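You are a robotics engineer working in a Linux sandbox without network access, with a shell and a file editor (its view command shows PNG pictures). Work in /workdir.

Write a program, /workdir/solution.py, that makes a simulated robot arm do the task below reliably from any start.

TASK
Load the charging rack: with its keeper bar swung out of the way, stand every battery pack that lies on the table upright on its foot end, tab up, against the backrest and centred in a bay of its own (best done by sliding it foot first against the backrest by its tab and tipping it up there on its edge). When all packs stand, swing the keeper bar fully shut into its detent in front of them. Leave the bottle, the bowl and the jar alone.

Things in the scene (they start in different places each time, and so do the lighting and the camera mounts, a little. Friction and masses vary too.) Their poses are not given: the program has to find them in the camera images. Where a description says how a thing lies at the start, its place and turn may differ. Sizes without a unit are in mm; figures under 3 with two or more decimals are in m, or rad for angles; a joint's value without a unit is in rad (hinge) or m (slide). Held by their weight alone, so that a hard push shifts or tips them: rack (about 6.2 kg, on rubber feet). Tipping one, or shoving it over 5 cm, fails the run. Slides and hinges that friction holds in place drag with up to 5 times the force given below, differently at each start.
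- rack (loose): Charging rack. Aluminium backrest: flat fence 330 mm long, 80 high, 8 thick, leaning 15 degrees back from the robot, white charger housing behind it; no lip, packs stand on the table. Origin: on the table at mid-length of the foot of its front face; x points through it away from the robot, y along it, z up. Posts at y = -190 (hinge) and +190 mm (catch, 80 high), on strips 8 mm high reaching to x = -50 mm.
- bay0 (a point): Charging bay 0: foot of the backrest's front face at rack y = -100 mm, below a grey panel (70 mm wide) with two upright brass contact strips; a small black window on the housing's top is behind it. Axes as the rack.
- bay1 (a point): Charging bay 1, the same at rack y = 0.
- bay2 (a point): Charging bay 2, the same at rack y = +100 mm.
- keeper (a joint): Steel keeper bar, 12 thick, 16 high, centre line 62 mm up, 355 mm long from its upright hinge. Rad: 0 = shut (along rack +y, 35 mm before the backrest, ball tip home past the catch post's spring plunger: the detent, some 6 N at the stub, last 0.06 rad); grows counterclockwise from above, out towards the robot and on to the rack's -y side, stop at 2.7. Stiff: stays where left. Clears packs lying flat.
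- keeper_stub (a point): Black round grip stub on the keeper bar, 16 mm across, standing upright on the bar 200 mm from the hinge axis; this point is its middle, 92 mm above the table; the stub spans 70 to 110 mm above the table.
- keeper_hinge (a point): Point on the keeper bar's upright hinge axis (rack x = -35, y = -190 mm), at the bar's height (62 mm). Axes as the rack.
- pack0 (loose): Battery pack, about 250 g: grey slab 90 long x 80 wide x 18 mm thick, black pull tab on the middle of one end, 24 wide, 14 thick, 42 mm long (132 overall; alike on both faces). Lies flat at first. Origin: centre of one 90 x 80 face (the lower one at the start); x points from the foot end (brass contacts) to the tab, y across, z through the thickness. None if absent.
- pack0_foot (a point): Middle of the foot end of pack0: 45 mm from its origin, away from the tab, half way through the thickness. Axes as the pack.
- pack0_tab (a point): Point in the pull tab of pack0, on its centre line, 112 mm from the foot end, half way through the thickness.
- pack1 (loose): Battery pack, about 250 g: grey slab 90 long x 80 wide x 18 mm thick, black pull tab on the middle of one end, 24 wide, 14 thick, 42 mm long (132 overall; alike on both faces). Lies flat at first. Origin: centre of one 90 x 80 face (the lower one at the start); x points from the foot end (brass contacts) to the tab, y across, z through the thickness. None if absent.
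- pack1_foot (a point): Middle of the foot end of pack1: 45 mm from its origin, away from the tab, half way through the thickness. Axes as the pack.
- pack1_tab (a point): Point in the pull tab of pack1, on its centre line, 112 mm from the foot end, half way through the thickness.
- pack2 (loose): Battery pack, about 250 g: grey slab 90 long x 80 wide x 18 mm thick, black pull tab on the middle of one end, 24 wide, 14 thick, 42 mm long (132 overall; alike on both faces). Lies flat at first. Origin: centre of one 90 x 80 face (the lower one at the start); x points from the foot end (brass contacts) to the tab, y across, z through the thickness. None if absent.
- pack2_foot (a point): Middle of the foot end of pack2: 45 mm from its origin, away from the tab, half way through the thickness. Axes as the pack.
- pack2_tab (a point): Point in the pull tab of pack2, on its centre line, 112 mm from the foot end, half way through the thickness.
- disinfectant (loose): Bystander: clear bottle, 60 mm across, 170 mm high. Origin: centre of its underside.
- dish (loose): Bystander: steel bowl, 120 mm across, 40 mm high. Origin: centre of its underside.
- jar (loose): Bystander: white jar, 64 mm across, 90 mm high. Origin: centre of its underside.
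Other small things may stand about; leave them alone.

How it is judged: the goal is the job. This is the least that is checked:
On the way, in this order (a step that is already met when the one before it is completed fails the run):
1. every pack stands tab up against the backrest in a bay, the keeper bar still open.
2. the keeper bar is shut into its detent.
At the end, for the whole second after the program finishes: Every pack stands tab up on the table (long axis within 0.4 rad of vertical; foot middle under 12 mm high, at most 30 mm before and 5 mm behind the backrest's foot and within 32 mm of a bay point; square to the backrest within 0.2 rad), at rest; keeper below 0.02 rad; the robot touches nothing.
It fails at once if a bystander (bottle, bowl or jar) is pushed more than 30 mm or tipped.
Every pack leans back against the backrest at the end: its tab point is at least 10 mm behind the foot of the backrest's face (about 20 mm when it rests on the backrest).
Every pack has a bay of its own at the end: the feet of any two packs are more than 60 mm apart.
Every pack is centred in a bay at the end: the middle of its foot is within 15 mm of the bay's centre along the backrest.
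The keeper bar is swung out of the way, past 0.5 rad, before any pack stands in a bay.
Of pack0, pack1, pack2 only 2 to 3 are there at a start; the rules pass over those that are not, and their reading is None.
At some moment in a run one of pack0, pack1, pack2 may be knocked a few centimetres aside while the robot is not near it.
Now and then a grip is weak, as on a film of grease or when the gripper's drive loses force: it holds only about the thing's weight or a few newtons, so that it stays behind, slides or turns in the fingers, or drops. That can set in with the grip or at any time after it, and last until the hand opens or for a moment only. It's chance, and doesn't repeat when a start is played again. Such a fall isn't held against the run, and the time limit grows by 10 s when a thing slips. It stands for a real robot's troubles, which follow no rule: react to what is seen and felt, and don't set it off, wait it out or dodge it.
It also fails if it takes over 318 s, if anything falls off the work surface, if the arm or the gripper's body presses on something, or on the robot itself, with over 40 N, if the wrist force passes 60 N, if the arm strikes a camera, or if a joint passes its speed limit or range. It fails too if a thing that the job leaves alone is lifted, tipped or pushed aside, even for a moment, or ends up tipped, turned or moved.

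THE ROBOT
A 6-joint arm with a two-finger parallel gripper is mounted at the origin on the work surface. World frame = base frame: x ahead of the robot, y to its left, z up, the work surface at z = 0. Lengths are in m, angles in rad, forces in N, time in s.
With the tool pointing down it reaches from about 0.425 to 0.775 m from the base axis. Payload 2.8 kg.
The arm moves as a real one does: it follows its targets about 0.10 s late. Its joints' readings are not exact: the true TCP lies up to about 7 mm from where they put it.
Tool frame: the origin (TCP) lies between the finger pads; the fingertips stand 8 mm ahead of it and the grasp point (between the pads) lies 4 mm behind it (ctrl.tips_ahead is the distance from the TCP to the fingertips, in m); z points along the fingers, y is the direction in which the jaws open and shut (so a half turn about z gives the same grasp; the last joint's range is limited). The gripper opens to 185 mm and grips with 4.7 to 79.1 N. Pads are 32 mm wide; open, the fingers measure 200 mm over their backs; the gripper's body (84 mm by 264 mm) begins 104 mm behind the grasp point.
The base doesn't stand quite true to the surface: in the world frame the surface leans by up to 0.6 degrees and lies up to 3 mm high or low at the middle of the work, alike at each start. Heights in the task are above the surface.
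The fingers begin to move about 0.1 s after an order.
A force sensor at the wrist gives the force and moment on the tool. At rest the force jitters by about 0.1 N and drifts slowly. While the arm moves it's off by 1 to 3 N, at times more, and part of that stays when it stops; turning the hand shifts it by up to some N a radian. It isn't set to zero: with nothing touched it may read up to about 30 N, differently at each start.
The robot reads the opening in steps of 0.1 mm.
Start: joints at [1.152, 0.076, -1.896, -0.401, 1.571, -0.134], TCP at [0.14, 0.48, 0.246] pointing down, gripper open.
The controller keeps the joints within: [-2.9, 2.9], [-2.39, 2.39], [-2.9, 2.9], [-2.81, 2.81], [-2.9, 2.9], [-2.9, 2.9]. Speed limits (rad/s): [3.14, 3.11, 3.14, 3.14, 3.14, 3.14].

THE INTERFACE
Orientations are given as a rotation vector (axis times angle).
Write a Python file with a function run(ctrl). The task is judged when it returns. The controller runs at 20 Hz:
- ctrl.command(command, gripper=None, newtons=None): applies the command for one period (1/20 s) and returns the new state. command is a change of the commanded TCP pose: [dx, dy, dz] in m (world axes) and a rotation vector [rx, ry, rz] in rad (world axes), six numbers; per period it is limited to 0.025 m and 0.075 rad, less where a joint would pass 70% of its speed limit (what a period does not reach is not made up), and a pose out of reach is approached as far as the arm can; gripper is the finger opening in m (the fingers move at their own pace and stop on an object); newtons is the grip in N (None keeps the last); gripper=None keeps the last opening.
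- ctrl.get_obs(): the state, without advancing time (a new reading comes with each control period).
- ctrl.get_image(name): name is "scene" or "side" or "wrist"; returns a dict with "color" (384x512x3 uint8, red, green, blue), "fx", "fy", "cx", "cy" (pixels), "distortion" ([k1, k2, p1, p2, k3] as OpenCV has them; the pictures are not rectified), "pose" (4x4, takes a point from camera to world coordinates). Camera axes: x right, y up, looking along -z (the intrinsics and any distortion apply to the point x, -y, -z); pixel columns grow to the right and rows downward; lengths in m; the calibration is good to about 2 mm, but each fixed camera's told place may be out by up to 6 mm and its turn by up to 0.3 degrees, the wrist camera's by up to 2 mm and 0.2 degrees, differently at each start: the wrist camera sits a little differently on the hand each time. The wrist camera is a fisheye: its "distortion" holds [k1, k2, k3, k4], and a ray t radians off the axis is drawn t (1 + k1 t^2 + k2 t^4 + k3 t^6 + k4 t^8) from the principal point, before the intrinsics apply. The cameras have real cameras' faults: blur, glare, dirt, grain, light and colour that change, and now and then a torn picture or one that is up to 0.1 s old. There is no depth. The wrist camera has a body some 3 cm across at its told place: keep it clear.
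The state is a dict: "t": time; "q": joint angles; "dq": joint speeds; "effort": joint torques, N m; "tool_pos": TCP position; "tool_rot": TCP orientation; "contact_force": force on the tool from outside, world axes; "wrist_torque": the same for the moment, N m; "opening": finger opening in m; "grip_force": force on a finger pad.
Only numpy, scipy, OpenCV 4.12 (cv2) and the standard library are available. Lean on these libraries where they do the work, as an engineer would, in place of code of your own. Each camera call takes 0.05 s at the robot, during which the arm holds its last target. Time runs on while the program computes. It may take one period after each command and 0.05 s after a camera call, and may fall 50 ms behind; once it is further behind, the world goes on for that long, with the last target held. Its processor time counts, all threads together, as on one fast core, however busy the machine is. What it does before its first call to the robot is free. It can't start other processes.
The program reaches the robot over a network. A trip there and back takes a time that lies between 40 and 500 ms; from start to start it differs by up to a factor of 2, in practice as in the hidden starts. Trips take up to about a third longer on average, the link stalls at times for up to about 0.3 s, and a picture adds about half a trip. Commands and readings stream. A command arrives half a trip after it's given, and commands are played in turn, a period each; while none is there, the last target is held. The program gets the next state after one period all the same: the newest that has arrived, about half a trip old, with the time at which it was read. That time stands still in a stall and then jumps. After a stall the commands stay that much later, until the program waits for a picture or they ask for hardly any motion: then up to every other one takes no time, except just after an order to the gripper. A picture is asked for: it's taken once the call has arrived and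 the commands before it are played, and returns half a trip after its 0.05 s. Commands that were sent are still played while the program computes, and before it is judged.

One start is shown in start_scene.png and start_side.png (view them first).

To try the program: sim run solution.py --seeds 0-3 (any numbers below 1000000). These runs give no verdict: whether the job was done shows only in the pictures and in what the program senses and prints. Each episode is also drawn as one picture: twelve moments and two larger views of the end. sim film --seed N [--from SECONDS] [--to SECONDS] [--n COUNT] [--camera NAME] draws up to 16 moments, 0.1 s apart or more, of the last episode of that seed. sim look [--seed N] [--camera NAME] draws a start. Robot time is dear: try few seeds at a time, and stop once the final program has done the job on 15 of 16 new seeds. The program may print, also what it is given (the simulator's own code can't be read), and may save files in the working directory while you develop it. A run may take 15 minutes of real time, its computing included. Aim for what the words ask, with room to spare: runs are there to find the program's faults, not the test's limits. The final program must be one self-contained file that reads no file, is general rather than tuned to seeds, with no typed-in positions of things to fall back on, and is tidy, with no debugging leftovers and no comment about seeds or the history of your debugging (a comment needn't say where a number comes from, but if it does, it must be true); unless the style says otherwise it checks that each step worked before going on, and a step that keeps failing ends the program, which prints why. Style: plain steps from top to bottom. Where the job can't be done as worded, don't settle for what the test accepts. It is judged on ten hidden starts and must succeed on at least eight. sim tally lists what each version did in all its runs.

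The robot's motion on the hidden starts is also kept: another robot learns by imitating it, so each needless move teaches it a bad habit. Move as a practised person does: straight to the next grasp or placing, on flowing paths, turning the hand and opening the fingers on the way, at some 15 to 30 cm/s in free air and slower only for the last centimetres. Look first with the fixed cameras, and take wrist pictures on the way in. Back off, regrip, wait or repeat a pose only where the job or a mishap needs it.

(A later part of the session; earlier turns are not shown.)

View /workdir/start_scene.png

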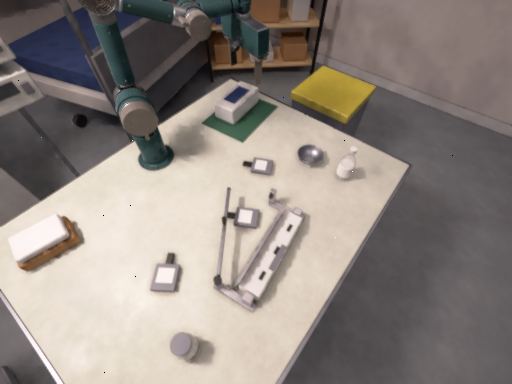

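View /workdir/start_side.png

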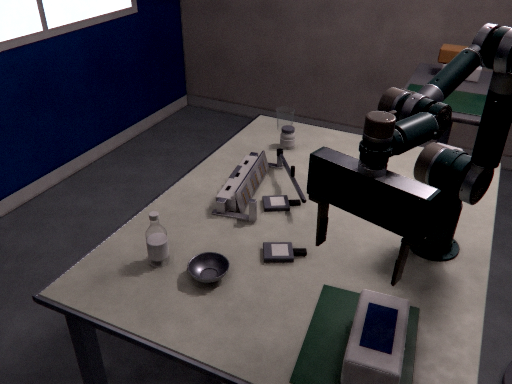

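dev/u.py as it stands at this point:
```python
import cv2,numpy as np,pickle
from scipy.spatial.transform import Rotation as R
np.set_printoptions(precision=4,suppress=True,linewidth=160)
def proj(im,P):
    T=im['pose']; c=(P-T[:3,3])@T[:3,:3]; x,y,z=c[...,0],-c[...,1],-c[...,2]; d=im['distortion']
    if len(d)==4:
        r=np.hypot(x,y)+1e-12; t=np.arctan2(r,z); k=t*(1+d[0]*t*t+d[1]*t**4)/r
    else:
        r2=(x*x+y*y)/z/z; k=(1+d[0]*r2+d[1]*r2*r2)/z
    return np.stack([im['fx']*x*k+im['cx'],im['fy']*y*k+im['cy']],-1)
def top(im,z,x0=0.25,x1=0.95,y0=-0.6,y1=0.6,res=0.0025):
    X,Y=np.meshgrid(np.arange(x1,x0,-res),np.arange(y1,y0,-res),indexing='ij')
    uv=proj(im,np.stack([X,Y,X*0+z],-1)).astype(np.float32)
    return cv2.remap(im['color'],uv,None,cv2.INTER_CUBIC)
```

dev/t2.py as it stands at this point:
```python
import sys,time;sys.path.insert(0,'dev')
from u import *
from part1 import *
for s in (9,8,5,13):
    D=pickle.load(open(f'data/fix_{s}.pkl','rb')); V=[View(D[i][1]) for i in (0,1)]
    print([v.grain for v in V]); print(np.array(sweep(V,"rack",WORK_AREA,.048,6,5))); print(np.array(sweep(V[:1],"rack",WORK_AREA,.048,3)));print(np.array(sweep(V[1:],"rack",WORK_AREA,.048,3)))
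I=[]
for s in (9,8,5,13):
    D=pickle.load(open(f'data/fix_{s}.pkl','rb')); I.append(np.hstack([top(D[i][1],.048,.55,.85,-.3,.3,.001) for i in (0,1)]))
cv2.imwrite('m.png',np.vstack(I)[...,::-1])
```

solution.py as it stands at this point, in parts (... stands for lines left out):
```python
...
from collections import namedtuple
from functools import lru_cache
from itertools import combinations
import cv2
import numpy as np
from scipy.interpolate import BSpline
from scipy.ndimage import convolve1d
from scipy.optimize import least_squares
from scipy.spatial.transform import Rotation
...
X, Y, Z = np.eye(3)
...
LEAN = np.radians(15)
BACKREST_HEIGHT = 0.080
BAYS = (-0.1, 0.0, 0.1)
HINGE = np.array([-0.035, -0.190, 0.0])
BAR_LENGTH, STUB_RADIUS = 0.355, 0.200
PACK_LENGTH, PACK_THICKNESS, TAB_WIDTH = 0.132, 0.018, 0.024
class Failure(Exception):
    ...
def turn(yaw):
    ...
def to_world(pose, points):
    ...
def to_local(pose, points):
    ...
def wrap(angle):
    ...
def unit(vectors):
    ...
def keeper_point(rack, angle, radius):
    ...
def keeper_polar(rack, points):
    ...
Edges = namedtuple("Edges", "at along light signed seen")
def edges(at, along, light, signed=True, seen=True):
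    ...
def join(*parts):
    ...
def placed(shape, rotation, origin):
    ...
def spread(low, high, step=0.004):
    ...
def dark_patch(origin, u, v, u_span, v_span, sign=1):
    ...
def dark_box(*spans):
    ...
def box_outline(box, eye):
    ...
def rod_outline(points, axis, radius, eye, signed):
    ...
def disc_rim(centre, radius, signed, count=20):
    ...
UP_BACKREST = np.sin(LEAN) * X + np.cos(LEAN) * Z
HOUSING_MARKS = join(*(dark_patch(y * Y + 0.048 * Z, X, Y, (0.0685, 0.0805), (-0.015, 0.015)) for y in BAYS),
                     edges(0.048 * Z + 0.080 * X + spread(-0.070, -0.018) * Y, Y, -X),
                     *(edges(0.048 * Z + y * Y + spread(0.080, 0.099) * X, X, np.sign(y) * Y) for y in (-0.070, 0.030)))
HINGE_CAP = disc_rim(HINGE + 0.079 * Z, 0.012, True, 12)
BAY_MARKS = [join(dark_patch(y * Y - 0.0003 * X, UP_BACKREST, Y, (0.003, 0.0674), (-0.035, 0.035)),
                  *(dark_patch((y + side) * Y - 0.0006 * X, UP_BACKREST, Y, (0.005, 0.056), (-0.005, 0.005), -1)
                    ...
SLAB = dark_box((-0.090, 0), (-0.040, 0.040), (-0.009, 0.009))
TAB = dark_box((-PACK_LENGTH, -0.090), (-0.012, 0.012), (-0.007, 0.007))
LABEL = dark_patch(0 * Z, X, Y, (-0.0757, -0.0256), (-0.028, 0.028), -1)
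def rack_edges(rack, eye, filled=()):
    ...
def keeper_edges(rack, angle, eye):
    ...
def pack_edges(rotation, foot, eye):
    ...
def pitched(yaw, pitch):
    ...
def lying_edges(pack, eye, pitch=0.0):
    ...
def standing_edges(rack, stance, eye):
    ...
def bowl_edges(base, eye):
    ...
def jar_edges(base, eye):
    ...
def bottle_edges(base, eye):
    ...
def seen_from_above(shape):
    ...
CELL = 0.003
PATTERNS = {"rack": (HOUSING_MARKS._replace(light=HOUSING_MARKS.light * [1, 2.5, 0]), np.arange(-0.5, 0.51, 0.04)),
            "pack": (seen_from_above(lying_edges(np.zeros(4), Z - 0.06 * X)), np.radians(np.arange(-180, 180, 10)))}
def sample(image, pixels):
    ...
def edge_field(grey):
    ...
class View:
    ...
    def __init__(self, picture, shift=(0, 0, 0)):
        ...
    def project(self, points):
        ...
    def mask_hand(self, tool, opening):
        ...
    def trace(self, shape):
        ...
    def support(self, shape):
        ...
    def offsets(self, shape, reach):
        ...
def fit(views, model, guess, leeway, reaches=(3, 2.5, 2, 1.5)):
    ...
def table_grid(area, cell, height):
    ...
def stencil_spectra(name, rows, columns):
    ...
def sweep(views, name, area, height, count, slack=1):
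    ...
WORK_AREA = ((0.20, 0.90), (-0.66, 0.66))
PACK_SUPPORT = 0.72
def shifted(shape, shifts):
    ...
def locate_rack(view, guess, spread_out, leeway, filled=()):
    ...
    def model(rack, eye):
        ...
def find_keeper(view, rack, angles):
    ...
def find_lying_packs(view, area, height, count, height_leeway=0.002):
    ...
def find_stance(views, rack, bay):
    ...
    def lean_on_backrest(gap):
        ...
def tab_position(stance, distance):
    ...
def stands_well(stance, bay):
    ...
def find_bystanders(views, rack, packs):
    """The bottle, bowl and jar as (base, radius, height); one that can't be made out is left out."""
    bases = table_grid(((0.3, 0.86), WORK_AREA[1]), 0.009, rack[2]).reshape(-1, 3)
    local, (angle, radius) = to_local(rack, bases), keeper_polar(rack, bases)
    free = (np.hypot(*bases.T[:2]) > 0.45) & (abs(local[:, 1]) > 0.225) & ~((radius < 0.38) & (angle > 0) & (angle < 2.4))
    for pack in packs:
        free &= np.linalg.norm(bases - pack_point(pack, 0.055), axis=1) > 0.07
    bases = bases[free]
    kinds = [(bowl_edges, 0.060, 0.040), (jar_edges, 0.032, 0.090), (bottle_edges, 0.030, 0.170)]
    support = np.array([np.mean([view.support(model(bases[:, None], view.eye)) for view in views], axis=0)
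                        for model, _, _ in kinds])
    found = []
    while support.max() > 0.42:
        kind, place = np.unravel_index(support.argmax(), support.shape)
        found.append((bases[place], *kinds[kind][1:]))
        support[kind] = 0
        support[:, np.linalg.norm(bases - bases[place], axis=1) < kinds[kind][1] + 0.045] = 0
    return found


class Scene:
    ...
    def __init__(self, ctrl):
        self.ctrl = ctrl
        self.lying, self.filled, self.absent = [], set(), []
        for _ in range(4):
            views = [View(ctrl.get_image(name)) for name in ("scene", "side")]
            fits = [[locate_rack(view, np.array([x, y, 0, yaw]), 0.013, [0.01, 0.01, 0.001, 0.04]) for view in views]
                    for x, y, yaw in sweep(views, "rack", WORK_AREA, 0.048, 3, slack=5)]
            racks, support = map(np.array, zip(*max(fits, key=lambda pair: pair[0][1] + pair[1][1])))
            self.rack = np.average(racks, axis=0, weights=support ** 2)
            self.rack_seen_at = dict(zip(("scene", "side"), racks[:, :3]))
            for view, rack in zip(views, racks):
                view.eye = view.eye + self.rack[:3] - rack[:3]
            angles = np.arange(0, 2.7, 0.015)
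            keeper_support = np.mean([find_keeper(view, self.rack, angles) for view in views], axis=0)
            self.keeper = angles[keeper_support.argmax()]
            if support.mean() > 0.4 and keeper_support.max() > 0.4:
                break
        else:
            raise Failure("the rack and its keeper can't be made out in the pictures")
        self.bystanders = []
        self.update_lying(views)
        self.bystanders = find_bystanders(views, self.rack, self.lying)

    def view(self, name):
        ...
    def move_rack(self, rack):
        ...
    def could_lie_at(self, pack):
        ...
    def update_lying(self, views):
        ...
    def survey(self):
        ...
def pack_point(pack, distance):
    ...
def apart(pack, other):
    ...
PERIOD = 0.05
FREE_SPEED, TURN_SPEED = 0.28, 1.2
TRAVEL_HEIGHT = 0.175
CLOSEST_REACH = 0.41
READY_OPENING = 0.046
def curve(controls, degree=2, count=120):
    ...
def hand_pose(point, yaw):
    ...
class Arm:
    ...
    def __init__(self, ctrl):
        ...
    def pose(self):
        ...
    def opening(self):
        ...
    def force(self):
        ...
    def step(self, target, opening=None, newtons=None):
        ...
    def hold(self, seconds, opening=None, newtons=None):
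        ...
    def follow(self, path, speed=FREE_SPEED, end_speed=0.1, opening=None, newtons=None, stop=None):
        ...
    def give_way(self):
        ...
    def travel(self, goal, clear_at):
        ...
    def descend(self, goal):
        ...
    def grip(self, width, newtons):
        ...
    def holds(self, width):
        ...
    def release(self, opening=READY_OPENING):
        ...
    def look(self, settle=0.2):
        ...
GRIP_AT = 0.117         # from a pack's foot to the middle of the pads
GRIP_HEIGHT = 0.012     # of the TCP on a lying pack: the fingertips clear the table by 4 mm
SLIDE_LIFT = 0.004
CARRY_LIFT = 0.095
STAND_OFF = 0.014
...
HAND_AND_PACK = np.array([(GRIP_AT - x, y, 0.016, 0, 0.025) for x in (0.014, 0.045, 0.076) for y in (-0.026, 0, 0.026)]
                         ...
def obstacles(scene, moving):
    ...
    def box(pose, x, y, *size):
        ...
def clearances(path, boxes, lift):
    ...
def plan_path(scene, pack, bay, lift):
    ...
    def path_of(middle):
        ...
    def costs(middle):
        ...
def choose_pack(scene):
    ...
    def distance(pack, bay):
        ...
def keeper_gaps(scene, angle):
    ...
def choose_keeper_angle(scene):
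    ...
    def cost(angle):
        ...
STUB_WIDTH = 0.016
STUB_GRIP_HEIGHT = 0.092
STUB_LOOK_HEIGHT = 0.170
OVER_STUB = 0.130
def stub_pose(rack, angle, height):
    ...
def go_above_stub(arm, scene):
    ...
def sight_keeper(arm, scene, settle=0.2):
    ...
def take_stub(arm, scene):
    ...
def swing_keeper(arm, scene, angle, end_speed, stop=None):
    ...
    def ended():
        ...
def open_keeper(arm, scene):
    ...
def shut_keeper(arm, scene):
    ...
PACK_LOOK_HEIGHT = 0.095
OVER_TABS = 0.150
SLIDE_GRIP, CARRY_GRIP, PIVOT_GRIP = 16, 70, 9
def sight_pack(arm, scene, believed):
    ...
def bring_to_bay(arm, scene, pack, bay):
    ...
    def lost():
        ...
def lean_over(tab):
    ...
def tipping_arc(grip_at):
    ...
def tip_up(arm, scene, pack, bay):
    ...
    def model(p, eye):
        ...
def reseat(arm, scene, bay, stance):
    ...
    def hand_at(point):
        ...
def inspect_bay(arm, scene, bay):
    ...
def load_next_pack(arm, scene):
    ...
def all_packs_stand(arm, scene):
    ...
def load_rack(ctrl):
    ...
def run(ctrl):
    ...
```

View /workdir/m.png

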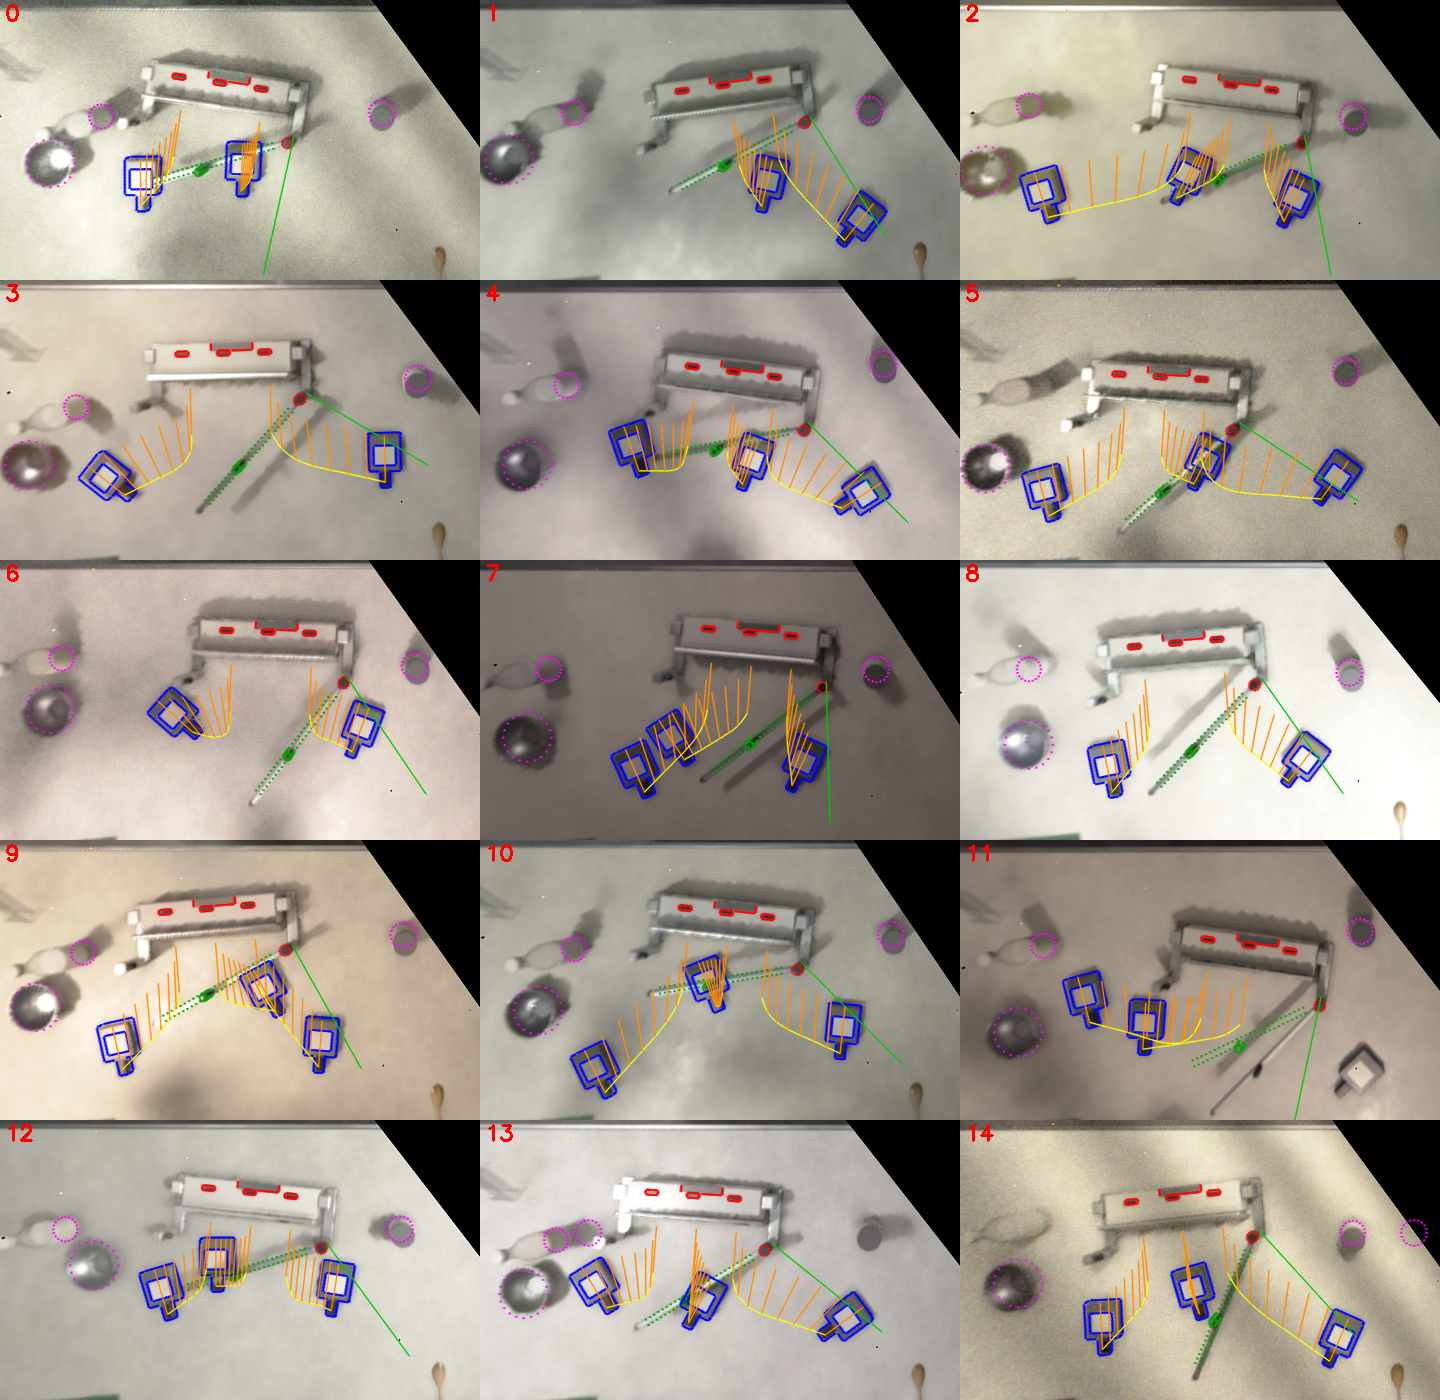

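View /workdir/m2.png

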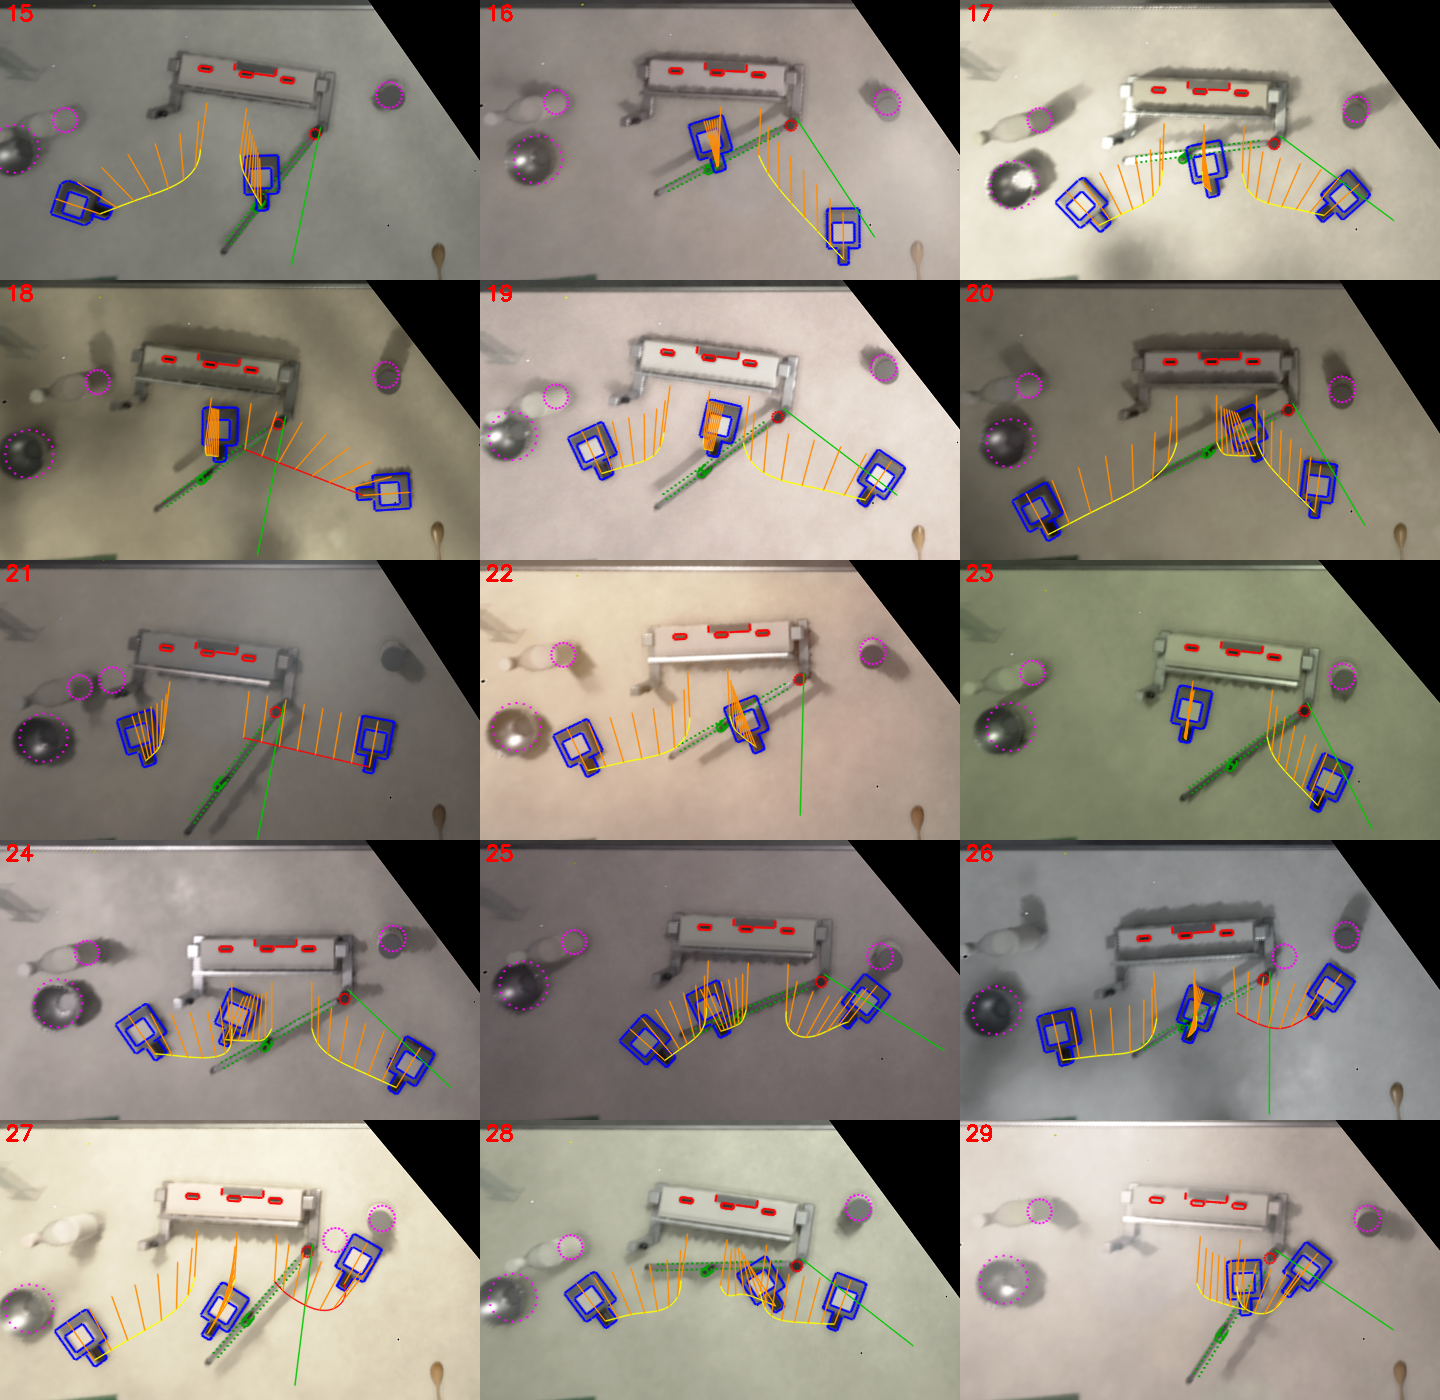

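```bash
cd /workdir; cat > dev/t2.py <<'E'
import sys,time;sys.path[:0]=['dev','.']
from u import *
from solution import *
D=pickle.load(open(f'data/fix_11.pkl','rb')); V=[View(D[i][1]) for i in (0,1)]
I=[]
for v,d in zip(V,D):
    r,s=locate_rack(v,np.array([.62,-.118,0,-.139]),.013,[.01,.01,.001,.04]); print(r,s)
    a=np.arange(.5,1.1,.02); print(np.c_[a,find_keeper(v,r,a)].T.round(2))
    print(find_lying_packs(v,WORK_AREA,0,5))
    im=cv2.resize(d[1]['color'],None,fx=5,fy=5,interpolation=cv2.INTER_CUBIC); e=keeper_edges(r,.84,v.eye); u=v.project(e.at)
    for q in u: cv2.circle(im,tuple(np.int32(q*5+2)),1,(255,0,0),-1)
    c=np.int32(u.mean(0)*5); I.append(im[c[1]-400:c[1]+400,c[0]-500:c[0]+400])
cv2.imwrite('m.png',np.hstack(I)[...,::-1])
E
python3 dev/t2.py
```

View /workdir/m.png

```text
[ 0.6187 -0.1191 -0.     -0.1397] 0.9027819363906839
[[0.5  0.52 0.54 0.56 0.58 0.6  0.62 0.64 0.66 0.68 0.7  0.72 0.74 0.76 0.78 0.8  0.82 0.84 0.86 0.88 0.9  0.92 0.94 0.96 0.98 1.   1.02 1.04 1.06 1.08 1.1 ]
 [0.12 0.21 0.34 0.44 0.51 0.51 0.52 0.52 0.45 0.33 0.22 0.17 0.13 0.17 0.18 0.18 0.23 0.35 0.56 0.68 0.77 0.8  0.7  0.69 0.6  0.26 0.13 0.16 0.18 0.19 0.2 ]]
[(np.float64(0.9466757446559249), array([ 0.5426,  0.136 , -0.0005, -0.0663])), (np.float64(0.9112715404624888), array([ 0.6083,  0.3   , -0.0002,  0.2433])), (np.float64(0.6651442656068393), array([ 0.4019, -0.4395,  0.0007, -0.9614])), (np.float64(0.49423748319059596), array([ 0.6152, -0.2564,  0.0002,  2.9511])), (np.float64(0.4265707354545408), array([ 0.5726, -0.3186, -0.0002, -1.1976]))]
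[ 0.6302 -0.1157  0.0002 -0.1362] 0.43359799515752084
[[0.5  0.52 0.54 0.56 0.58 0.6  0.62 0.64 0.66 0.68 0.7  0.72 0.74 0.76 0.78 0.8  0.82 0.84 0.86 0.88 0.9  0.92 0.94 0.96 0.98 1.   1.02 1.04 1.06 1.08 1.1 ]
 [0.19 0.21 0.19 0.25 0.45 0.43 0.4  0.37 0.35 0.32 0.27 0.23 0.2  0.19 0.16 0.15 0.14 0.14 0.12 0.1  0.06 0.06 0.1  0.14 0.14 0.14 0.14 0.12 0.08 0.12 0.17]]
[(np.float64(0.9323176073611206), array([ 0.6183,  0.3092, -0.0009,  0.2534])), (np.float64(0.9235621783336677), array([ 0.5519,  0.1459,  0.0002, -0.0523])), (np.float64(0.5528591171998775), array([ 0.4587,  0.5344, -0.    ,  1.5816])), (np.float64(0.5219644440872094), array([ 0.7427, -0.0064,  0.0005, -1.0307])), (np.float64(0.3142699657943608), array([ 0.5934, -0.4038,  0.0002, -2.7504]))]
```

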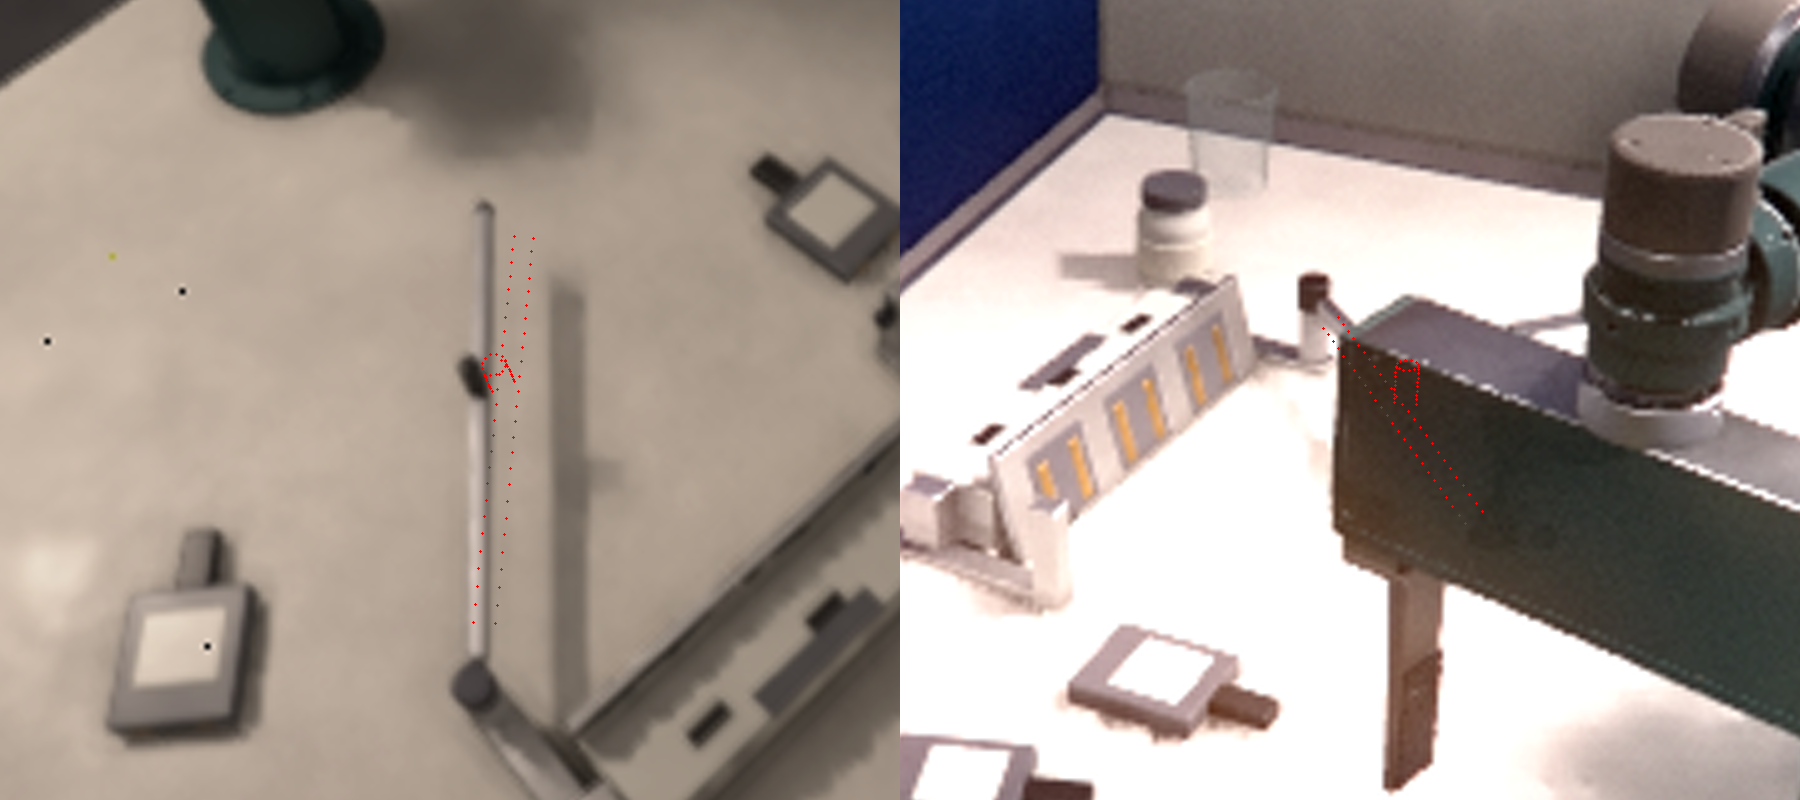

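```bash
cd /workdir; python3 - <<'E'
s=open('solution.py').read()
s=s.replace("keeper_support = np.mean([find_keeper(view, self.rack, angles) for view in views], axis=0)","keeper_support = np.linalg.norm([find_keeper(view, self.rack, angles) for view in views], 4, axis=0)")
s=s.replace("keeper_support.max() > 0.4","keeper_support.max() > 0.55")
s=s.replace("(abs(local[:, 1]) > 0.225)","(abs(local[:, 1]) > 0.26)")
open('solution.py','w').write(s)
E
cat > dev/t3.py <<'E'
import sys,time;sys.path[:0]=['dev','.']
from u import *
from solution import *
class C:
    def __init__(s,D): s.D=list(D)
    def get_image(s,n): d=s.D.pop(0); s.D.append(d); return d[1]
N=[2,2,3,2,3,3,2,3,2,3,3,3,3,3,3,2,2,3,2,3,3,2,2,2,3,3,3,3,3,2]
rows=[]
for s in range(30):
    D=pickle.load(open(f'data/fix_{s}.pkl','rb')); sc=Scene(C(D)); truth=list(sc.lying)
    if s==11 and len(truth)<3: truth.append(np.array([.40,-.44,0,-.9]))
    assert len(truth)==N[s]
    for k in range(4):
        v=sc.view(('scene','side')[k%2]) if False else View(D[k][1],sc.rack[:3]-sc.rack_seen_at[D[k][0]])
        for x,y,yaw in sweep([v],"pack",WORK_AREA,.018,5):
            r=[]
            for re in ((3,2.5,2,1.5),(2,1.5,1.5),(1.5,1.25,1,1)):
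                p,q=fit([v],lying_edges,[x,y,0,yaw],[.01,.01,.002,.15],re); r.append(q[0])
            e=lying_edges(p,v.eye); a=len(SLAB[0].at); b=a+len(TAB[0].at)
            parts=[v.support(Edges(*(f[sl] for f in e))) for sl in (slice(0,a),slice(a,b),slice(b,None))]
            t=any(apart(p,o)<.02 and abs(wrap(p[3]-o[3]))<.3 for o in truth)
            if t or (sc.could_lie_at(p) and all(apart(p,o)>.06 for o in truth)): rows.append([s,k,t,*r,*parts])
rows=np.array(rows); np.set_printoptions(precision=2)
T=rows[rows[:,2]==1];F=rows[rows[:,2]==0]
print(T[np.argsort(T[:,3:6].min(1))][:22]); print(F[np.argsort(-F[:,3:6].max(1))][:10]); print(T[:,3:].mean(0))
E
OMP_NUM_THREADS=1 python3 dev/t3.py
```

```text
[[15.    1.    1.    0.9   0.72  0.38  0.41  0.3   0.4 ]
 [15.    3.    1.    0.9   0.7   0.4   0.41  0.3   0.42]
 [23.    3.    1.    0.73  0.73  0.5   0.27  0.89  0.63]
 [11.    3.    1.    0.92  0.92  0.51  0.37  0.73  0.61]
 [15.    1.    1.    0.72  0.69  0.54  0.4   0.47  0.8 ]
 [10.    3.    1.    0.86  0.86  0.54  0.4   0.49  0.79]
 [10.    1.    1.    0.86  0.86  0.55  0.4   0.55  0.79]
 [11.    0.    1.    0.65  0.56  0.56  0.37  0.82  0.7 ]
 [11.    2.    1.    0.67  0.56  0.56  0.37  0.82  0.7 ]
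 [15.    3.    1.    0.73  0.68  0.56  0.43  0.47  0.81]
 [26.    3.    1.    0.95  0.95  0.58  0.44  0.6   0.78]
 [19.    1.    1.    0.9   0.9   0.59  0.47  0.72  0.71]
 [ 5.    3.    1.    0.74  0.61  0.59  0.49  0.8   0.63]
 [ 5.    1.    1.    0.74  0.69  0.6   0.51  0.82  0.62]
 [26.    1.    1.    0.61  0.61  0.61  0.84  0.19  0.48]
 [26.    3.    1.    0.61  0.61  0.61  0.84  0.22  0.47]
 [19.    3.    1.    0.9   0.9   0.61  0.5   0.71  0.74]
 [14.    3.    1.    0.93  0.74  0.63  0.43  0.95  0.76]
 [14.    1.    1.    0.93  0.72  0.64  0.44  0.96  0.76]
 [29.    3.    1.    0.67  0.67  0.67  0.59  0.44  0.92]
 [29.    1.    1.    0.68  0.68  0.68  0.6   0.48  0.92]
 [17.    0.    1.    0.7   0.7   0.7   0.74  0.95  0.51]]
[[20.    2.    0.    0.58  0.59  0.6   0.57  0.75  0.56]
 [20.    0.    0.    0.59  0.59  0.58  0.57  0.75  0.5 ]
 [23.    0.    0.    0.56  0.57  0.57  0.58  0.76  0.46]
 [23.    2.    0.    0.57  0.57  0.57  0.58  0.76  0.45]
 [28.    0.    0.    0.55  0.55  0.55  0.48  0.62  0.61]
 [28.    2.    0.    0.55  0.55  0.55  0.47  0.62  0.62]
 [25.    3.    0.    0.54  0.54  0.52  0.55  0.54  0.47]
 [ 0.    2.    0.    0.52  0.53  0.53  0.4   0.48  0.77]
 [ 3.    1.    0.    0.49  0.49  0.53  0.56  0.31  0.58]
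 [12.    2.    0.    0.52  0.52  0.51  0.48  0.6   0.52]]
[0.89 0.88 0.86 0.81 0.9  0.92]
```

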